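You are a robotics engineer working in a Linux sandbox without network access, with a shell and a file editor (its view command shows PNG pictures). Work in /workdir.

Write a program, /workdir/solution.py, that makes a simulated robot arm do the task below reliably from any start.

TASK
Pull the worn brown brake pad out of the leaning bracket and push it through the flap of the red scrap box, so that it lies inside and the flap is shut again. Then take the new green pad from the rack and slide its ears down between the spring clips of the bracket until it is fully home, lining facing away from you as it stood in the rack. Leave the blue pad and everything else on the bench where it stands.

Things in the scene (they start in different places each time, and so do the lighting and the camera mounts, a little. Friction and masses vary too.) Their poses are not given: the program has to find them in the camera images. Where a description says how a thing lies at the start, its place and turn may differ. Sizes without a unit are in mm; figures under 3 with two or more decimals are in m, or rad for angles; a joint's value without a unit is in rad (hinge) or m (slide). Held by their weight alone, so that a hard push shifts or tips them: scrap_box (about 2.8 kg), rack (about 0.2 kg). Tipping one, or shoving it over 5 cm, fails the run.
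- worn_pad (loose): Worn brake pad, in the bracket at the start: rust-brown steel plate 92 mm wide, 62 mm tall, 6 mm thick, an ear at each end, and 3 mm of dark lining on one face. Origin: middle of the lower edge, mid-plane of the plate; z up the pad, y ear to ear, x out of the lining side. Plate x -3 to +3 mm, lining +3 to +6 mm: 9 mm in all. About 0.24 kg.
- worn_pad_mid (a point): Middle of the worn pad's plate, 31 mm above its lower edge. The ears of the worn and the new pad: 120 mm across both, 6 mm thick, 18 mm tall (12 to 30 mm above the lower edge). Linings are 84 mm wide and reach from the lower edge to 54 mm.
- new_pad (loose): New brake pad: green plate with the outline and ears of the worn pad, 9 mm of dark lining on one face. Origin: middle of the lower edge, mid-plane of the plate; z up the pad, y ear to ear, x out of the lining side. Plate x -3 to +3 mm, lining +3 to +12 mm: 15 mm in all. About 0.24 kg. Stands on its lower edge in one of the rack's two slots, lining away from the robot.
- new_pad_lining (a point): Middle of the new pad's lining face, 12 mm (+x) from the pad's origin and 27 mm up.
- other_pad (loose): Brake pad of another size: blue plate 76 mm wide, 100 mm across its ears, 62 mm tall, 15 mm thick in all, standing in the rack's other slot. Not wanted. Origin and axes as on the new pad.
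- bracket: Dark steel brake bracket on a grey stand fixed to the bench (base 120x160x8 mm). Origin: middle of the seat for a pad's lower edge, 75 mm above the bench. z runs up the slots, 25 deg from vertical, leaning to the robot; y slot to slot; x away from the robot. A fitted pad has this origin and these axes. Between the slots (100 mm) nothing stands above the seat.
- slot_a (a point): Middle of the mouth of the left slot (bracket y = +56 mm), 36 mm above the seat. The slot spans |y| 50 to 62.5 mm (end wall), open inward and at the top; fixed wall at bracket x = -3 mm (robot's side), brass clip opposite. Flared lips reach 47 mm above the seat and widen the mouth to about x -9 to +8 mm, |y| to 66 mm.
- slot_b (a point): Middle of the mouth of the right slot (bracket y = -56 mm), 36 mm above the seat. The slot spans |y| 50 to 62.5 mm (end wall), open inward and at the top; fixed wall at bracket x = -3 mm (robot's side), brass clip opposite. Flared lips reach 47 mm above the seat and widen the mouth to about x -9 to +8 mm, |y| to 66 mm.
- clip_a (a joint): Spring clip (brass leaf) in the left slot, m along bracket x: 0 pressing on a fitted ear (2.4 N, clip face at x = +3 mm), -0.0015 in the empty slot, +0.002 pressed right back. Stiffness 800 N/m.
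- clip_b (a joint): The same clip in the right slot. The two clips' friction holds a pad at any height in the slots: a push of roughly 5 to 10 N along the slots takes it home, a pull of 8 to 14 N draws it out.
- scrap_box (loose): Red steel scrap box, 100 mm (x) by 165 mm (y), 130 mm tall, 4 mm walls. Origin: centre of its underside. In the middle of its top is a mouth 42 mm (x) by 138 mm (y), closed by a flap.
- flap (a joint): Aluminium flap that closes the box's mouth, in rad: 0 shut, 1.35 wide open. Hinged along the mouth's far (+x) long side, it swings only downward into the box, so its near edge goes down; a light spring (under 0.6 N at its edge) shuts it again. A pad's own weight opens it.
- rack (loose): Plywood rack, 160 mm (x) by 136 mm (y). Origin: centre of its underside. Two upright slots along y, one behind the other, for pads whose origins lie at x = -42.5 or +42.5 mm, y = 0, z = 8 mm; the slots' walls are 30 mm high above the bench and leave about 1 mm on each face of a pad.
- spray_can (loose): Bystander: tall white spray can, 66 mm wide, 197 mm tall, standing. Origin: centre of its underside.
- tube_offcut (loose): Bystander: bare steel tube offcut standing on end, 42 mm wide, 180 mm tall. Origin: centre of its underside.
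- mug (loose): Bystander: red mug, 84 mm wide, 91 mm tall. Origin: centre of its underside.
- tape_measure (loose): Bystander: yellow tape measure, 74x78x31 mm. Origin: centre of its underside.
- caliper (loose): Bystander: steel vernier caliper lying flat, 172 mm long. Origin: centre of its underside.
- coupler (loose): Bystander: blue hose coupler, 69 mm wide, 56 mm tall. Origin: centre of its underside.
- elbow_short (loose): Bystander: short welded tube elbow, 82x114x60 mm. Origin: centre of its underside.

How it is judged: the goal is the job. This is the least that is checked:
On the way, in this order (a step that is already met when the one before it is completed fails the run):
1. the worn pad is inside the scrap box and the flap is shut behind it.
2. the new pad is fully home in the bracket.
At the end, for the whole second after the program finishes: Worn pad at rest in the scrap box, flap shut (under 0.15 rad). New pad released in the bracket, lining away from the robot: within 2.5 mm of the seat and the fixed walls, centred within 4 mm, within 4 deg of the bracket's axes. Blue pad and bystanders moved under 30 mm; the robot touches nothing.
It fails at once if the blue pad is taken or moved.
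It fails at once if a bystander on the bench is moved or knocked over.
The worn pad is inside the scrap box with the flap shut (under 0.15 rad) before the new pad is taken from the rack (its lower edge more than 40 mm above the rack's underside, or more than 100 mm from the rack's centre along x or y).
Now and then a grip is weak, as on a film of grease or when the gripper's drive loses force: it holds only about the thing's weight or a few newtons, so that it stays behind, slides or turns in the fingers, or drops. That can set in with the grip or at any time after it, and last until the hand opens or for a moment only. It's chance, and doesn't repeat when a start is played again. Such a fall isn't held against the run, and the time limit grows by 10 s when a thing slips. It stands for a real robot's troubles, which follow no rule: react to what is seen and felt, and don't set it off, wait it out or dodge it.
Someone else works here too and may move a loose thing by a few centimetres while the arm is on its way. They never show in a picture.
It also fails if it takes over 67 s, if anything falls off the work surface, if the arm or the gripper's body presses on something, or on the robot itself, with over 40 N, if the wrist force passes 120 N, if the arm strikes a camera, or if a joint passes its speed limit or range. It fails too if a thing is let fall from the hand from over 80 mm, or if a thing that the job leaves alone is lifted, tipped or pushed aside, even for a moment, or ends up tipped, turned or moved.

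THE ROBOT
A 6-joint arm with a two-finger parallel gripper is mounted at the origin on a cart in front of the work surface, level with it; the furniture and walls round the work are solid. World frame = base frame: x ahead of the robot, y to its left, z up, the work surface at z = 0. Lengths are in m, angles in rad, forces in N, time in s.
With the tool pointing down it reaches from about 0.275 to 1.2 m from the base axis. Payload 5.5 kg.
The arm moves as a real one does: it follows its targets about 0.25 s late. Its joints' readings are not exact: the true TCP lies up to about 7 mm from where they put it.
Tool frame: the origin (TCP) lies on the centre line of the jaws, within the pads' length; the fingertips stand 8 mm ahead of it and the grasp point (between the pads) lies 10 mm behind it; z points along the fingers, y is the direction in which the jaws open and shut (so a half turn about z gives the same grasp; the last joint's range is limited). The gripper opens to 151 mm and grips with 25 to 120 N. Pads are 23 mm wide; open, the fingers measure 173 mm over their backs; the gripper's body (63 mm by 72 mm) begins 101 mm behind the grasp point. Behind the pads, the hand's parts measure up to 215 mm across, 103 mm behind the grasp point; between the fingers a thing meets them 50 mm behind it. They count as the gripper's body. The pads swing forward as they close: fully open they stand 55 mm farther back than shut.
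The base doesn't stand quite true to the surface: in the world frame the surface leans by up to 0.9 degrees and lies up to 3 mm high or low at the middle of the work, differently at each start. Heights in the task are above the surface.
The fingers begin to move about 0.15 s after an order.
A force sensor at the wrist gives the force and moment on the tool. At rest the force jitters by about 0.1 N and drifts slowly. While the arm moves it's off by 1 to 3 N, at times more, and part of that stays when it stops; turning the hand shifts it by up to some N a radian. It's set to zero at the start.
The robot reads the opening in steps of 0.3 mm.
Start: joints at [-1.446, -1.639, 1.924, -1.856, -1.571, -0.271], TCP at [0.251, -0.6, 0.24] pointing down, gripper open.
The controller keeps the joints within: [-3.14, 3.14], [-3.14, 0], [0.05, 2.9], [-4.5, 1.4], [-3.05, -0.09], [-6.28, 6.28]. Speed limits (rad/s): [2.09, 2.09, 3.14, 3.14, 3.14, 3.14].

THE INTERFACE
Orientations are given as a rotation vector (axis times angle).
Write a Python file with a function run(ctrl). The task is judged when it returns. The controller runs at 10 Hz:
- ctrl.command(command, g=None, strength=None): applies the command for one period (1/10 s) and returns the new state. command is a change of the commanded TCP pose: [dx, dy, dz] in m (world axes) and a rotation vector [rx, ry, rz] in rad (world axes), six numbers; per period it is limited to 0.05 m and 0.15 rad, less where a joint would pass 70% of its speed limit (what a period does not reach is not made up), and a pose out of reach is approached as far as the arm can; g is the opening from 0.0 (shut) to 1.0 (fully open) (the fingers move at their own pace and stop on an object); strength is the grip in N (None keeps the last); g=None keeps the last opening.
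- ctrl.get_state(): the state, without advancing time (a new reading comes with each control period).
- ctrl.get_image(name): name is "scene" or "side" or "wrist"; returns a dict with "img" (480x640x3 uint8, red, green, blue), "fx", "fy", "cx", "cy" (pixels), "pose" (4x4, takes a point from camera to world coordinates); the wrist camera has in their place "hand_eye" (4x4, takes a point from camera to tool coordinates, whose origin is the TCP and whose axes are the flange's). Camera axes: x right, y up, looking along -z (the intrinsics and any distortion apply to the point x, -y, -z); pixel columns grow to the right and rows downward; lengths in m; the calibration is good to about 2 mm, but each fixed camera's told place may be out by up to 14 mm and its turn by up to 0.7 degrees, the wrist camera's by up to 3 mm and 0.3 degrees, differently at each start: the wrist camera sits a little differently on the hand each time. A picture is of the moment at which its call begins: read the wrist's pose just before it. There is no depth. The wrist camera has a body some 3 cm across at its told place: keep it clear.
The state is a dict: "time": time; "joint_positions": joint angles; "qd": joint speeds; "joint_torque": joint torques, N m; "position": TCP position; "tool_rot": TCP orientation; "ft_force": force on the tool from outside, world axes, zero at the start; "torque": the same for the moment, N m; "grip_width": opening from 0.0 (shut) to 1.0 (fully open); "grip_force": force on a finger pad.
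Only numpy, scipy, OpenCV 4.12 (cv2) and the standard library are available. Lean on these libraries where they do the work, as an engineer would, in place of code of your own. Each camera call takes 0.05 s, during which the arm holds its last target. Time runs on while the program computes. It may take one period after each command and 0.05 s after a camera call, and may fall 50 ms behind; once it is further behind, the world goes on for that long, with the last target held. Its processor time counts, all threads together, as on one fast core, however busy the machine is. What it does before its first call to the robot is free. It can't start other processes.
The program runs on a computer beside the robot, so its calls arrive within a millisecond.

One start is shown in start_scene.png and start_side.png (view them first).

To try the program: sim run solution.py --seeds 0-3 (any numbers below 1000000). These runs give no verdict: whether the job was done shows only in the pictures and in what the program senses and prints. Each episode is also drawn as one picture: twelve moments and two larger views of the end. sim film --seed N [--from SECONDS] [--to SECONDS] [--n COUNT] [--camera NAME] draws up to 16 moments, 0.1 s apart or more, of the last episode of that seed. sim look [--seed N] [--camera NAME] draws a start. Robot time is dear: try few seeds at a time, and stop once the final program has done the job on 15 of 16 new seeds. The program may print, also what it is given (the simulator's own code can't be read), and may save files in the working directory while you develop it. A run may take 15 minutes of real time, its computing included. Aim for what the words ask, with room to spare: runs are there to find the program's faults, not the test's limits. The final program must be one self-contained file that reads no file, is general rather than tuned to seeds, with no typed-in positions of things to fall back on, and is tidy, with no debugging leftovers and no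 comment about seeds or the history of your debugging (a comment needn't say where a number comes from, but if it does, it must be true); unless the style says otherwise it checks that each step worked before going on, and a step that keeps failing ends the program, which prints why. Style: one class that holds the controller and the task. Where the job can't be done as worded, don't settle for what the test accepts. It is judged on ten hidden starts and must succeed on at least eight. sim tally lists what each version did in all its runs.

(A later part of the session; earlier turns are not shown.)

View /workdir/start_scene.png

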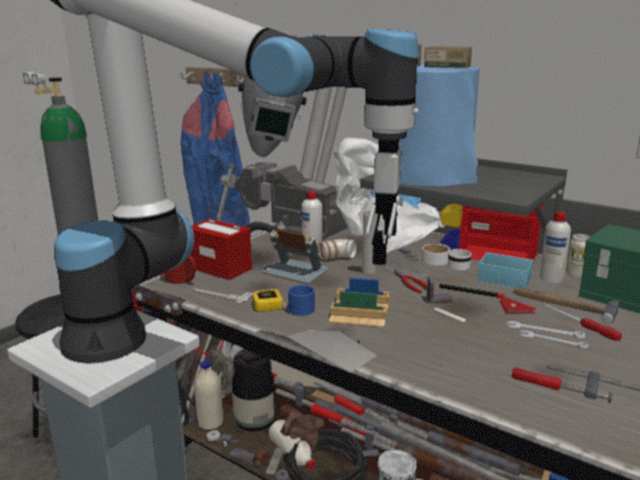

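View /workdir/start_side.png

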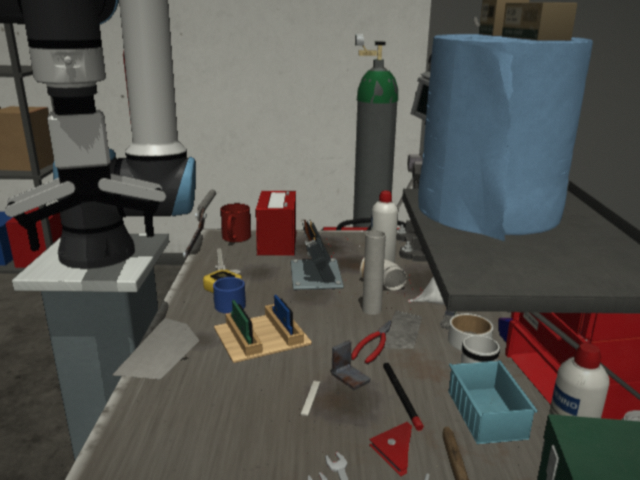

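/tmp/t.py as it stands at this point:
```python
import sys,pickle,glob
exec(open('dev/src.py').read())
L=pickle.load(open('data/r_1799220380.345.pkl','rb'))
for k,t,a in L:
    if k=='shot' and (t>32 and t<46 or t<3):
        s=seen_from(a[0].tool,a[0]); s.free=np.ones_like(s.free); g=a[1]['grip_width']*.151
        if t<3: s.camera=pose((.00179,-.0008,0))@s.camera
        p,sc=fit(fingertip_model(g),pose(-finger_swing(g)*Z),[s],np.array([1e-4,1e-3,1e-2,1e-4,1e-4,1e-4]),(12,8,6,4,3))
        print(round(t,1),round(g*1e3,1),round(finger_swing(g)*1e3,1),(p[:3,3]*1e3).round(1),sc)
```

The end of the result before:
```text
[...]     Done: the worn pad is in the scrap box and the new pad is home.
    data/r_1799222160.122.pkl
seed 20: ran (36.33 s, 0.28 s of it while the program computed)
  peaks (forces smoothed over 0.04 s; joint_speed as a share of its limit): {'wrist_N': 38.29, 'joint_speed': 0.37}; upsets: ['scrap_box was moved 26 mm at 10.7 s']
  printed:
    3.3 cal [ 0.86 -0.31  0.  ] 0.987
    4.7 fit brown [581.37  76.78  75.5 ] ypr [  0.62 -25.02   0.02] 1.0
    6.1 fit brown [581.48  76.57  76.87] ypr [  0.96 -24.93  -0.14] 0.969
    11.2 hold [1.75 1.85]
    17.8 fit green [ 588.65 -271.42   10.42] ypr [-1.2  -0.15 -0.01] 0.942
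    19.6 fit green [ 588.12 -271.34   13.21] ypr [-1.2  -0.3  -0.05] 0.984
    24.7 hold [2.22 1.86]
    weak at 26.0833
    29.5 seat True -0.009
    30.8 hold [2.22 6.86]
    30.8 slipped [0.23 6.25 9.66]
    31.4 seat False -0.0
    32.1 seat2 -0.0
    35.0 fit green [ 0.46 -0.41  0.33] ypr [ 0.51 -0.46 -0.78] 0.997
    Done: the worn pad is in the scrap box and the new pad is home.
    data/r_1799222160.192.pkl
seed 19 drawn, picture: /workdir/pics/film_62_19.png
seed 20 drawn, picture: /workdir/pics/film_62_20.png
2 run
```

```bash
cd /workdir; sed -i 's/0.0088/0.0096/; s/0.0148/0.01525/' dev/inj3.py; cat dev/src.py dev/wrap.py dev/inj3.py > dev/d.py; sim run dev/d.py --seeds 19,21 | grep -v -e survey -e 'fit red' | cut -c1-250
```

```text
seed 19: ran (45.8 s, 0.25 s of it while the program computed)
  peaks (forces smoothed over 0.04 s; joint_speed as a share of its limit): {'wrist_N': 47.58, 'joint_speed': 0.43}
  printed:
    3.3 cal [1.49 1.25 0.  ] 0.966
    5.3 fit brown [ 482.99 -219.97   76.11] ypr [-15.47 -25.     0.05] 1.0
    6.8 fit brown [ 483.05 -220.11   77.2 ] ypr [-15.22 -24.96  -0.01] 1.0
    9.5 s, trying to scrap the worn pad: the worn pad slipped out of the fingers.
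    11.6 fit brown [-0.49  0.11 -0.73] ypr [-0.21 -0.04  0.03] 0.99
    13.1 fit brown [-0.14 -0.11  0.18] ypr [ 0.01  0.16 -0.14] 1.0
    17.7 hold [0.73 2.71]
    25.2 fit green [566.47  56.96   9.71] ypr [ 3.95 -0.07  0.05] 1.0
    26.9 fit green [566.4   58.33  10.46] ypr [ 4.09 -0.21  0.05] 0.813
    32.0 hold [2.24 5.74]
    32.0 slipped [ 0.3   4.9  16.53]
    weak at 33.45
    36.9 seat True -0.009
    38.1 hold [ -0.76 -10.26]
    38.1 slipped [  0.6  -10.78  33.68]
    40.5 seat False -0.001
    41.2 seat2 -0.001
    44.5 fit green [-0.01 -0.96  0.41] ypr [-0.03 -0.06 -0.06] 0.935
    Done: the worn pad is in the scrap box and the new pad is home.
    data/r_1799222323.100.pkl
seed 21: ran (50.49 s, 0.24 s of it while the program computed)
  peaks (forces smoothed over 0.04 s; joint_speed as a share of its limit): {'wrist_N': 37.32, 'joint_speed': 0.45}
  printed:
    3.3 cal [-0.1  -0.65  0.  ] 0.929
    5.8 fit brown [ 480.24 -443.7    83.16] ypr [-14.2  -24.96  -0.23] 1.0
    7.1 fit brown [ 480.14 -443.81   84.11] ypr [-13.83 -24.77  -0.48] 0.962
    9.8 s, trying to scrap the worn pad: the worn pad slipped out of the fingers.
    11.7 fit brown [-0.72 -0.17  0.39] ypr [-0.08  0.76 -0.2 ] 1.0
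    12.9 fit brown [-0.68 -0.36  0.96] ypr [ 0.24  1.07 -0.38] 0.969
    15.5 s, trying to scrap the worn pad: the grip on the worn pad went weak.
    17.4 fit brown [-0.85 -0.33  0.19] ypr [-0.07  0.89 -0.2 ] 1.0
    18.7 fit brown [-0.72 -0.51  0.57] ypr [ 0.22  1.01 -0.39] 0.969
    23.8 hold [2.24 4.56]
    31.1 fit green [ 473.48 -154.06   12.41] ypr [20.36  0.14  0.02] 1.0
    32.8 fit green [ 473.26 -153.75   12.1 ] ypr [20.44  0.35  0.05] 1.0
    37.5 hold [ 1.66 -0.48]
    weak at 38.8417
    42.2 seat True -0.009
    43.5 hold [ -1.34 -17.48]
    43.5 slipped [  1.03 -17.87  47.07]
    45.6 seat False 0.001
    46.3 seat2 0.001
    49.1 fit green [-0.88 -1.86  0.06] ypr [ 0.41  1.15 -0.19] 1.0
    Done: the worn pad is in the scrap box and the new pad is home.
    data/r_1799222323.557.pkl
seed 19 drawn, picture: /workdir/pics/film_64_19.png
seed 21 drawn, picture: /workdir/pics/film_64_21.png
2 run
```

```bash
cd /workdir; cat > /tmp/t.py <<'E'
import sys,pickle,glob
exec(open('dev/src.py').read()); np.set_printoptions(precision=2,suppress=True,linewidth=200)
for f in sorted(glob.glob('data/r_*'))[9:]:
    try: L=pickle.load(open(f,'rb'))
    except Exception: continue
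    c=[(a[1],norm(a[0][:2])*1e3) for k,t,a in L if k=='conf']
    reds=[a for k,t,a in L if k=='fit' and a[0]=='red' and a[1] is not None]
    if not c or len(reds)<3 or reds[-1][3][0].img is None: continue
    a=reds[-1]; shot=a[3][0]; box=a[1]
    points = np.array([(x, y, BOX_TOP) for x in np.linspace(-0.014, 0.014, 7) for y in np.linspace(-0.06, 0.06, 21)])
    cols, rows = np.round(project(shot, apply(box, points))).astype(int).T; col=shot.img[rows,cols].astype(float)
    st=[a for k,t,a in L if k=='step' and abs(a[1]['grip_width']*151-13)<1.5 and a[1]['grip_force']<10 and t<25]
    print(f[-12:],'conf',np.sort([x[0] for x in c])[:3],np.sort([x[1] for x in c])[-2:],'flap',np.percentile(col.min(1)/col.max(1),4).round(2),np.percentile(col.max(1),4),'surv',np.array([a[2] for k,t,a in L if k=='survey']), 'relF',round(max([norm(a[1]['ft_force']-a[2][:3]) for a in st],default=0),1))
E
python3 /tmp/t.py
```

```bash
cd /workdir; grep -v "^ *LOG(" dev/src.py | sed -n '395,900p'
```

```text
9232.521.pkl conf [1. 1. 1.] [0.33 0.41] flap 0.97 224.0 surv [1.   1.   0.99] relF 3.9
9232.562.pkl conf [0.99 0.99 1.  ] [0.63 0.74] flap 1.0 251.0 surv [1. 1. 1.] relF 3.1
9232.621.pkl conf [0.96 0.96 1.  ] [0.75 0.76] flap 0.96 237.0 surv [1. 1. 1.] relF 4.4
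9232.656.pkl conf [0.95 0.96 1.  ] [ 0.74 21.86] flap 0.99 233.84 surv [0.98 1.   1.  ] relF 3.0
9317.463.pkl conf [1. 1. 1.] [1.05 1.18] flap 0.99 239.84 surv [1. 1. 1.] relF 4.3
9318.904.pkl conf [1. 1. 1.] [0.75 0.81] flap 0.98 219.0 surv [1.   0.99 1.  ] relF 3.2
9328.319.pkl conf [1. 1. 1.] [0.68 0.91] flap 0.97 217.0 surv [0.89 1.   1.  ] relF 2.3
9335.940.pkl conf [0.97 0.97 0.98] [0.39 0.59] flap 0.95 197.84 surv [1. 1. 1.] relF 2.9
9406.776.pkl conf [0.96 0.99 1.  ] [1.39 1.41] flap 0.92 137.84 surv [1. 1. 1.] relF 3.2
9409.507.pkl conf [1. 1. 1.] [0.74 0.78] flap 0.94 111.0 surv [1. 1. 1.] relF 2.9
0380.345.pkl conf [0.98 0.99 1.  ] [0.74 0.84] flap 0.98 219.0 surv [1.   0.99 1.  ] relF 3.8
0840.974.pkl conf [1. 1. 1.] [0.36 0.38] flap 0.97 225.0 surv [1.   1.   0.99] relF 4.0
1391.062.pkl conf [0.98 1.   1.  ] [0.65 0.74] flap 0.97 217.0 surv [0.79 1.   1.  ] relF 3.3
1391.094.pkl conf [1. 1. 1.] [0.34 0.38] flap 0.97 224.84 surv [1.   1.   0.99] relF 4.4
1885.274.pkl conf [1. 1. 1.] [0.35 0.42] flap 0.97 224.84 surv [1.   1.   0.99] relF 1.1
1885.434.pkl conf [0.98 0.98 0.99] [0.69 0.74] flap 1.0 251.0 surv [1. 1. 1.] relF 1.1
2160.122.pkl conf [0.98 0.98 0.98] [0.57 0.69] flap 0.99 248.0 surv [1. 1. 1.] relF 2.8
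2160.192.pkl conf [1. 1. 1.] [0.67 0.67] flap 0.93 192.0 surv [1. 1. 1.] relF 3.3
2323.100.pkl conf [0.98 0.98 1.  ] [0.75 0.93] flap 0.99 248.0 surv [1. 1. 1.] relF 3.3
2323.557.pkl conf [1. 1. 1.] [1.02 1.1 ] flap 0.99 253.0 surv [1. 1. 1.] relF 0
```

```text
    columns = project(shot, [(0, expected[1, 3], z) for z in (-0.03, 0.06)])[:, 0]
    band = colour_mask(shot, pad.colour)[:, int(columns.min()) - 4:int(columns.max()) + 5]
    rows = np.flatnonzero(np.count_nonzero(band, axis=1) >= 4)
    strip = max(np.split(rows, np.flatnonzero(np.diff(rows) > 8) + 1), key=len)
    if len(strip) < 60:
        return None

    def slipped(slip):
        return pose((slip[0], 0, slip[1]), slip[2] * Y) @ expected

    def misses(slip):
        ends = project(shot, apply(slipped(slip), PAD_CORNERS))[:, 1]
        return np.array([ends.min() + 1.5 - strip[0], ends.max() - strip[-1]])

    if (np.abs(misses(np.zeros(3))) < (4, 5)).all():
        return expected
    spread = np.array([0.002, 0.012, 0.12])
    slip = least_squares(lambda s: np.r_[misses(s), s / spread], np.zeros(3), x_scale=spread).x
    return slipped(slip)


# ---------------------------------------------------------------- the task

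class PadChanger:
    """Holds the controller and does the job. A step that goes wrong raises RuntimeError and is tried again."""

    def __init__(self, ctrl):
        self.ctrl = ctrl
        self.state = ctrl.get_state()
        self.target = self.tool()           # the commanded TCP pose
        self.opening, self.strength = None, GRIP_FORCE
        self.force_zero = np.zeros(3)
        self.camera_shift = np.zeros(3)     # correction of the wrist camera's told place
        self.bracket = self.box = None
        self.rack = None                    # pose of the new pad standing in it
        self.bracket_measured = False       # from close by, with the worn pad still home
        self.pad = None                     # the pad being worked on
        self.place = None                   # where it was last: "bracket", "rack", "box" or "fallen"
        self.facing = np.eye(4)             # how it is turned in the bracket
        self.held = None                    # its pose in the tool frame while it is in the hand
        self.lost_over_mouth = False

    def run(self):
        try:
            self.persist("find the work", self.survey)
            self.pad, self.place = WORN, "bracket"
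            self.persist("scrap the worn pad", self.scrap_worn_pad)
            self.pad, self.place = NEW, "rack"
            self.persist("fit the new pad", self.fit_new_pad)
            print("Done: the worn pad is in the scrap box and the new pad is home.")
        except RuntimeError as failure:
            print(f"Giving up: {failure}.")

    def persist(self, name, stage):
        setbacks = Counter()
        while True:
            try:
                return stage()
            except RuntimeError as setback:
                print(f"{self.state['time']:.1f} s, trying to {name}: {setback}.")
                self.withdraw()
                setbacks[str(setback)] += 1
                if setbacks[str(setback)] == TRIES:
                    raise RuntimeError(f"could not {name}: {setback}, {TRIES} times") from None

    # ------------------------------------------------------------ senses

    def tool(self):
        return pose(self.state["position"], self.state["tool_rot"])

    def gap(self):
        return self.state["grip_width"] * FULL_OPENING

    def force(self):
        """Force on the hand since the last tare, in tool axes."""
        return (self.state["ft_force"] - self.force_zero) @ self.target[:3, :3]

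    def tare(self):
        self.force_zero = self.state["ft_force"].copy()

    def look(self):
        self.state = self.ctrl.get_state()
        view = self.ctrl.get_image("wrist")
        mount = pose(self.camera_shift) @ view["hand_eye"] @ np.diag([1, -1, -1, 1])
        shot = SimpleNamespace(img=view["img"], masks={}, tool=self.tool(), camera=self.tool() @ mount,
                               focal=np.array([view["fx"], view["fy"]]), centre=np.array([view["cx"], view["cy"]]))
        shot.free = hand_mask(shot, self.gap())
        return shot

    # ------------------------------------------------------------ motion

    def step(self, target=None):
        """One control period towards the target. Notices when a held pad is gone."""
        change = np.zeros(6) if target is None else difference(self.target, target)
        change /= max(1, norm(change[:3]) / 0.048, norm(change[3:]) / 0.14)
        self.state = self.ctrl.command(change, self.opening, self.strength)
        self.target = stepped(self.target, change)
        if self.held is not None and self.gap() < 1.5 * MM:
            self.note_loss()
            raise RuntimeError(f"the {self.pad.name} slipped out of the fingers")

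    def note_loss(self):
        """Decide where to look first for a pad that has just left the hand."""
        here = self.state["position"]
        self.held = None
        self.lost_over_mouth = (np.abs(apply(inv(self.box), here)[:2]) < (0.025, 0.08)).all()
        if norm(here - self.bracket[:3, 3]) < 0.13:
            self.place = "bracket"
        elif self.pad is NEW and norm(here - self.rack[:3, 3]) < 0.13:
            self.place = "rack"
        else:
            self.place = "fallen"

    def wait(self, periods):
        for _ in range(periods):
            self.step()

    def path(self, goal, speed):
        """Targets along a straight line with soft ends, slow enough for the wrist and the base joint."""
        change = difference(self.target, goal)
        wrists = [backed(end, 0.4)[:3, 3] for end in (self.target, goal)]
        seconds = max(norm(change[:3]) / speed, norm(change[3:]) / 1.1,
                      norm(wrists[1] - wrists[0]) / min(norm(wrist[:2]) for wrist in wrists))
        periods = max(1, int(np.ceil(seconds * 10)))
        pace = np.convolve(np.ones(periods), np.ones(min(periods, 3)))
        return [stepped(self.target, change * done) for done in np.cumsum(pace) / pace.sum()]

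    def move(self, goal, speed=0.42):
        for target in self.path(goal, speed):
            self.step(target)

    def settle(self, within=1 * MM):
        """Wait for the arm to arrive, and make up whatever the controller cut from the commands."""
        goal = self.target
        for _ in range(25):
            error = difference(self.tool(), goal)
            if norm(error[:3]) + 0.1 * norm(error[3:]) < within:
                return
            self.step()
            if np.abs(self.state["qd"]).max() < 0.004 and norm(difference(self.tool(), goal)[:3]) > 1.5 * MM:
                self.target = self.tool()
                self.move(goal, 0.1)
        raise RuntimeError("the arm does not reach its target")

    def travel(self, goal, within=2 * MM):
        """Go up, across and down to the goal. An empty hand takes a short way without rising all the way."""
        turn = hand_yaw(goal) - hand_yaw(self.target)
        far = norm(goal[:2, 3] - self.target[:2, 3]) > 0.12 or abs(turn) > 0.8 or self.held is not None
        height = TRAVEL_HEIGHT if far else min(TRAVEL_HEIGHT, goal[2, 3] - 0.02)
        if self.target[2, 3] < height - 5 * MM:
            self.move(pose((height - self.target[2, 3]) * Z) @ self.target)
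        above = pose(max(0, height - goal[2, 3]) * Z) @ goal
        if abs(turn) > 2.6:
            self.move(stepped(self.target, np.r_[(above - self.target)[:3, 3], turn * Z] / 2))
        self.move(above)
        if height > goal[2, 3]:
            self.move(goal)
        self.settle(within)

    def slide(self, distance, speed, limit, watch=None, axis=Z):
        """Move along an axis of the tool, yielding sideways. Stops and returns False at a force limit (N)."""
        periods = max(1, int(np.ceil(abs(distance) / speed * 10)))
        for _ in range(periods):
            self.yield_step(distance / periods, axis)
            if -np.sign(distance) * self.force() @ axis > limit:
                self.halt(axis)
                return False
            if watch:
                watch()
        return True

    def yield_step(self, advance=0.0, axis=Z):
        sideways = self.force() - (self.force() @ axis) * axis
        give = min(max(norm(sideways) - 2.5, 0) * 0.06 * MM, 0.6 * MM)
        self.step(self.target @ pose(advance * axis + give * sideways / (norm(sideways) + 1e-9)))

    def halt(self, axis=Z):
        """Take back the part of a slide that the arm has not yet made."""
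        self.step(self.target @ pose(((inv(self.target) @ self.tool())[:3, 3] @ axis) * axis))

    def withdraw(self):
        """After a setback, draw back from whatever is near."""
        if self.target[2, 3] < TRAVEL_HEIGHT - 0.03:
            try:
                self.move(backed(self.target, 0.05), 0.12)
            except RuntimeError as setback:
                print(f"While drawing back: {setback}.")

    # ------------------------------------------------------------ fingers

    def open_jaws(self, gap, wait=True):
        self.held, self.opening = None, gap / FULL_OPENING
        for _ in range(10 if wait else 0):
            self.step()
            if abs(self.gap() - gap) < 1.5 * MM:
                break

    def close_jaws(self, width, strength):
        """Close on something of a known width, giving way to it meanwhile. A weak grip is taken afresh."""
        for _ in range(TRIES):
            self.opening, self.strength = 0.0, strength
            for _ in range(8):
                self.yield_step()
                if self.state["grip_force"] > 0.7 * strength:
                    break
            self.yield_step()
            if not -12 * MM < self.gap() - width < 2 * MM or self.gap() < 1.5 * MM:
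                self.open_jaws(width + 0.015)
                raise RuntimeError(f"the fingers missed the {self.pad.name}")
            if self.state["grip_force"] > 0.7 * strength:
                return
            self.open_jaws(width + 6 * MM)
        raise RuntimeError("the grip stays weak")

    def pinch(self):
        self.close_jaws(self.pad.thickness, GRIP_FORCE)
        self.held = inv(self.pad.pinch)

    def check_hold(self):
        """Update where the pinched pad sits in the hand from a picture, and return that picture."""
        shot = self.look()
        seen = pose_in_hand(shot, self.pad, self.held)
        if seen is not None:
            self.held = seen
        return shot

    # ------------------------------------------------------------ finding things

    def sweep(self):
        """Pictures from a pass over the work area."""
        start, end = (pose(point) @ HAND_DOWN for point in SWEEP)
        if abs(self.target[1, 3] - end[1, 3]) < abs(self.target[1, 3] - start[1, 3]):
            start, end = end, start
        self.move(start)
        shots = []
        for i, target in enumerate(self.path(end, 0.45)):
            self.step(target)
            if i % 2:
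                shots.append(self.look())
        self.settle(0.02)
        return shots + [self.look()]

    def survey(self):
        self.open_jaws(JAW_GAP, wait=False)
        shots = self.sweep()
        self.calibrate_camera(shots)
        found = []
        for name, model, guesses in (("worn pad", WORN.fitted, bracket_guesses), ("scrap box", BOX, box_guesses),
                                     ("new pad", NEW.racked, rack_guesses)):
            where, score = search(model, guesses, shots, ON_BENCH)
            if score < 0.7:
                raise RuntimeError(f"the {name} is not to be seen")
            found.append(where)
        self.bracket, self.box, self.rack = found

    def calibrate_camera(self, shots):
        """Correct the camera's told place on the hand by where the fingertips appear."""
        in_hand = [seen_from(shot.tool, shot) for shot in shots[1::2]]
        for shot in in_hand:
            shot.free = np.ones_like(shot.free)
        tips, score = fit(fingertip_model(self.gap()), pose(-finger_swing(self.gap()) * Z), in_hand,
                          np.array([3e-3, 3e-3, 1e-4, 1e-4, 1e-4, 1e-4]), (8, 6, 4, 3))
        if score > 0.3:
            self.camera_shift -= tips[:3, 3] * (1, 1, 0)

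    def locate(self, name, model, guesses, shots):
        where = best_fit(model, guesses, shots, ON_BENCH)
        if where is None:
            raise RuntimeError(f"the {name} is not where it was")
        return where

    def confirm(self, name, model, where):
        """Check in a fresh picture that nobody has moved a thing."""
        now, score = fit(model, where, [self.look()], ON_BENCH * (1, 1, 0.1, 0.1, 0.1, 0.1), (16, 8, 4, 3))
        if score < 0.6 or norm((now - where)[:2, 3]) > 4 * MM:
            self.halt()
            raise RuntimeError(f"the {name} has moved")

    def view_bracket(self):
        level = pose(apply(self.bracket, 0.044 * Z) + (0.01, 0, 0.115), heading(self.bracket[:2, 1]) * Z)
        self.travel(level @ self.facing @ pose(0.04 * Y) @ HAND_DOWN)
        return self.look()

    def view_box(self):
        self.travel(self.box @ pose((0, 0.07, TRAVEL_HEIGHT)) @ HAND_DOWN, 3 * MM)
        shot = self.look() if self.held is None else self.check_hold()
        self.box = self.locate("scrap box", BOX, [*box_guesses(shot), *around(self.box)], [shot])
        return shot

    def hover(self, where):
        """Put the open fingers just above a standing pad and take a picture."""
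        self.move(where @ pose((PAD_HEIGHT + 0.022 + FINGERTIP - self.pad.pinch[2, 3]) * Z) @ self.pad.pinch)
        self.settle()
        return self.look()

    def pad_in_bracket(self, shots):
        """Pose, in the bracket's frame, of the pad at any height in the slots or lolling in their lips."""
        guesses = [pose(height * Z, -loll * Y) @ self.facing
                   for height, loll in ((0, 0), (0.013, 0), (0.026, 0), (0.022, 0.35), (0.022, -0.45))]
        offset = best_fit(self.pad.fitted, guesses, [seen_from(self.bracket, shot) for shot in shots], IN_SLOTS)
        if offset is None:
            self.place = "fallen"
            raise RuntimeError(f"the {self.pad.name} is not in the bracket")
        return offset

    # ------------------------------------------------------------ taking a standing pad

    def reach_and_pinch(self, where, watch=None):
        """From just above the pad, go down over it and close the fingers."""
        goal = where @ self.pad.pinch
        distance = -(inv(goal) @ self.target)[2, 3]
        self.move(backed(goal, distance), 0.1)
        if self.gap() < JAW_GAP - 5 * MM:
            raise RuntimeError("the fingers did not open")
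        self.tare()
        if not (self.slide(0.028, 0.07, 10, watch) and self.slide(distance - 0.028, 0.1, 10)):
            raise RuntimeError(f"the fingers met something on their way to the {self.pad.name}")
        self.settle(2 * MM)
        self.pinch()

    def lift_out(self, distance, still_in):
        """Draw the pinched pad out. If the grip fades within the first `still_in`, leave the pad where it is."""
        start = self.state["position"]

        def watch_grip():
            if self.state["grip_force"] < 0.4 * GRIP_FORCE and norm(self.state["position"] - start) < still_in:
                self.halt()
                self.open_jaws(JAW_GAP)
                raise RuntimeError(f"the grip on the {self.pad.name} went weak")

        if not self.slide(-distance, 0.07, 40, watch_grip):
            self.open_jaws(JAW_GAP)
            raise RuntimeError(f"the {self.pad.name} sticks")
        self.wait(1)

    def grip_in_bracket(self):
        """Pinch the pad that stands in the bracket, and return its pose in the bracket's frame."""
        self.open_jaws(JAW_GAP, wait=False)
        shots = [self.view_bracket()]
        if self.bracket_measured:
            shots.append(self.hover(self.bracket @ self.pad_in_bracket(shots)))
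            offset = self.pad_in_bracket(shots)
        else:
            self.bracket = self.locate(WORN.name, WORN.fitted, [self.bracket], shots)
            shots.append(self.hover(self.bracket))
            self.bracket = self.locate(WORN.name, WORN.fitted, [self.bracket], shots)
            self.bracket_measured, offset = True, np.eye(4)
        self.reach_and_pinch(self.bracket @ offset)
        return offset

    def draw_from_bracket(self, offset):
        self.lift_out(EARS_ENTER + 0.02 - offset[2, 3], 0.018 - offset[2, 3])

    def take_from_rack(self):
        self.open_jaws(JAW_GAP, wait=False)
        self.travel(self.rack @ pose((-0.11, 0.05, 0.21)) @ HAND_DOWN)
        shots = [self.look()]
        where = best_fit(NEW.racked, [self.rack, *rack_guesses(shots[0])], shots, ON_BENCH)
        if where is None:
            self.place = "fallen"
            raise RuntimeError("the new pad is not in the rack")
        self.rack = where
        self.move(self.rack @ pose(0.17 * Z) @ NEW.pinch)
        shots.append(self.hover(self.rack))
        self.rack = self.locate(NEW.name, NEW.racked, [self.rack], shots)
        self.reach_and_pinch(self.rack, lambda: self.confirm("rack", NEW.racked, self.rack))
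        self.lift_out(0.035, 0.012)

    # ------------------------------------------------------------ picking up a fallen pad

    def recover_fallen(self):
        """Find the pad. One that stands is pinched; one that lies is stood in the bracket to be pinched there."""
        self.open_jaws(JAW_GAP, wait=False)
        overview = self.sweep()
        where, score = search(self.pad.bare, lambda shot: fallen_guesses(shot, self.pad), overview, FALLEN)
        if score < 0.4:
            if self.pad is WORN and self.lost_over_mouth:
                self.place = "box"
                return
            raise RuntimeError(f"the fallen {self.pad.name} is not to be seen")
        self.lost_over_mouth = False
        middle = apply(where, PAD_HEIGHT / 2 * Z)
        shots = []
        for aside in (-0.12, -0.01):
            self.travel(pose((middle[0] + aside, middle[1] + 0.07, TRAVEL_HEIGHT)) @ HAND_DOWN)
            shots.append(self.look())
        where = self.locate_fallen([where, *fallen_guesses(shots[0], self.pad)], shots)
        if where[2, 2] > 0.95:
            self.travel(backed(where @ self.pad.pinch, 0.1))
            self.reach_and_pinch(self.locate_fallen([where], shots + [self.hover(where)]))
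            self.lift_out(0.035, 0.012)
        else:
            self.pick_by_edges(where, shots, overview)

    def locate_fallen(self, guesses, shots):
        where = best_fit(self.pad.bare, guesses, shots, FALLEN, least=0.5)
        if where is None:
            raise RuntimeError(f"cannot tell how the fallen {self.pad.name} lies")
        return levelled(where)

    def pick_by_edges(self, where, shots, overview):
        """Lift a lying pad with the hand upright, as there is little room on the bench for a leaning one."""
        lining_up = where[2, 0] > 0
        self.facing = pose(rotvec=(0 if lining_up else np.pi) * Z)
        depth = (6 * MM if lining_up else self.pad.thickness) - 4 * MM
        tilt = min(np.arcsin(where[2, 2]), EDGE_TILT) if where[2, 2] > 0.25 else 0.0
        grip = self.facing @ edge_grip(tilt, depth)
        free = seen_to_be_free(apply(where @ grip, OPEN_HAND), shots, overview, apply(where, self.pad.bare.points))
        if (where @ grip)[2, 2] > -0.87 or not free.all():
            raise RuntimeError(f"there is no room to pick up the fallen {self.pad.name}")
        self.open_jaws(EDGE_GAP, wait=False)
        self.travel(backed(where @ grip, 0.07))
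        where = self.locate_fallen([where], shots + [self.look()])
        self.move(backed(where @ grip, 0.02), 0.12)
        self.grip_edges(where, grip)
        if tilt < EDGE_TILT - 0.2:
            self.regrip_on_box(self.facing @ edge_grip(EDGE_TILT, depth), depth)
        self.stand_in_bracket()

    def grip_edges(self, where, grip):
        """Feel for the ground beside the pad, close on its side edges, lift it and see how it sits in the hand."""
        self.settle(2 * MM)
        self.tare()
        swing = finger_swing(self.gap()) - finger_swing(PLATE_WIDTH - 2 * MM)     # still to come as they close
        distance = swing - (inv(where @ grip) @ self.target)[2, 3]
        touched = not (self.slide(max(distance - 5 * MM, 0), 0.04, 6) and self.slide(0.012, 0.007, 5))
        self.move(backed(self.target, swing + (0 if touched else 5 * MM)), 0.05)
        self.settle()
        self.close_jaws(PLATE_WIDTH, EDGE_FORCE)
        self.held = inv(grip)
        self.move(pose(0.04 * Z) @ self.target, 0.15)
        shot = self.look()
        seen = best_fit(self.pad.bare, [self.held], [seen_from(shot.tool, shot)], BY_EDGES, least=0.4)
        if seen is not None:
            self.held = seen

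    def regrip_on_box(self, grip, depth):
        """Lay the pad across the top of the box, where there is room, and change to a leaning grip."""
        lying = self.box @ pose((0, -PAD_HEIGHT / 2, BOX_TOP + depth + 1 * MM))
        lying[:3, :3] = lying[:3, :3] @ np.c_[Z, X, Y]
        self.travel(pose(0.012 * Z) @ lying @ self.facing @ inv(self.held))
        self.tare()
        down = -Z @ self.target[:3, :3]
        if self.slide(0.006, 0.03, 4, axis=down) and self.slide(0.014, 0.008, 4, axis=down):
            raise RuntimeError("the top of the box was not felt")
        where = levelled(self.tool() @ self.held)
        self.place = "fallen"
        self.open_jaws(PLATE_WIDTH + 4 * MM)        # the fingertips still overlap the box's top
        self.move(backed(where @ grip, 4 * MM))
        self.grip_edges(where, grip)

    def stand_in_bracket(self):
        """Slide the pad in until the fingers are just over the lips, where the clips hold it, and let go."""
        self.travel(self.bracket @ pose((0.5 * MM, 0, EARS_ENTER + 0.012)) @ self.facing @ inv(self.held))
        self.tare()
        tips = [(x, 0, FINGERTIP - finger_swing(PLATE_WIDTH)) for x in (-11.5 * MM, 11.5 * MM)]
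        room = apply(inv(self.bracket) @ self.target, tips)[:, 2].min() - LIPS_TOP - 2 * MM
        if not self.slide(room, 0.022, 22, axis=-self.held[:3, 2]) and self.pad_height() > 0.017:
            self.move(pose(0.03 * self.bracket[:3, 2]) @ self.target, 0.06)
            raise RuntimeError("the ears did not enter the slots")
        self.wait(3)
        self.place = "bracket"
        self.open_jaws(EDGE_GAP)
        self.move(backed(self.target, 0.05), 0.15)

    def fetch(self):
        """Get the pad into the hand, unless it is there or in the box. Returns its pose in the bracket, if it is in it."""
        if self.held is not None and self.strength == EDGE_FORCE:
            self.stand_in_bracket()
        if self.held is None and self.place == "fallen":
            self.recover_fallen()
        if self.held is None and self.place == "rack":
            self.take_from_rack()
        if self.held is None and self.place == "bracket":
            return self.grip_in_bracket()
        return None

    # ------------------------------------------------------------ the worn pad

    def scrap_worn_pad(self):
        offset = self.fetch()
        if offset is not None:
            self.draw_from_bracket(offset)
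        self.facing = np.eye(4)
        if self.held is not None:
            self.post_worn_pad()
        self.open_jaws(JAW_GAP, wait=False)
        if not flap_is_shut(self.view_box(), self.box):
            self.place, self.lost_over_mouth = "fallen", True
            raise RuntimeError("the flap is not shut and bare")

    def over_mouth(self, height):
        """Upright tool pose that holds the pad over the near side of the mouth, clear of the hanging flap."""
        corners = apply(HAND_DOWN @ self.held, PAD_CORNERS)
        middle = (corners[:, 1].min() + corners[:, 1].max()) / 2
        return self.box @ pose((-3 * MM, -middle, BOX_TOP + height - corners[:, 2].min())) @ HAND_DOWN

    def post_worn_pad(self):
        """Push the pad through the flap until the fingertips are inside too, so that it has little way to fall."""
        shots = [self.view_box()]
        self.move(self.over_mouth(0.02))
        self.settle()
        shots.append(self.look())
        self.box = self.locate("scrap box", BOX, [self.box], shots)
        self.move(self.over_mouth(0.018))
        self.tare()
```

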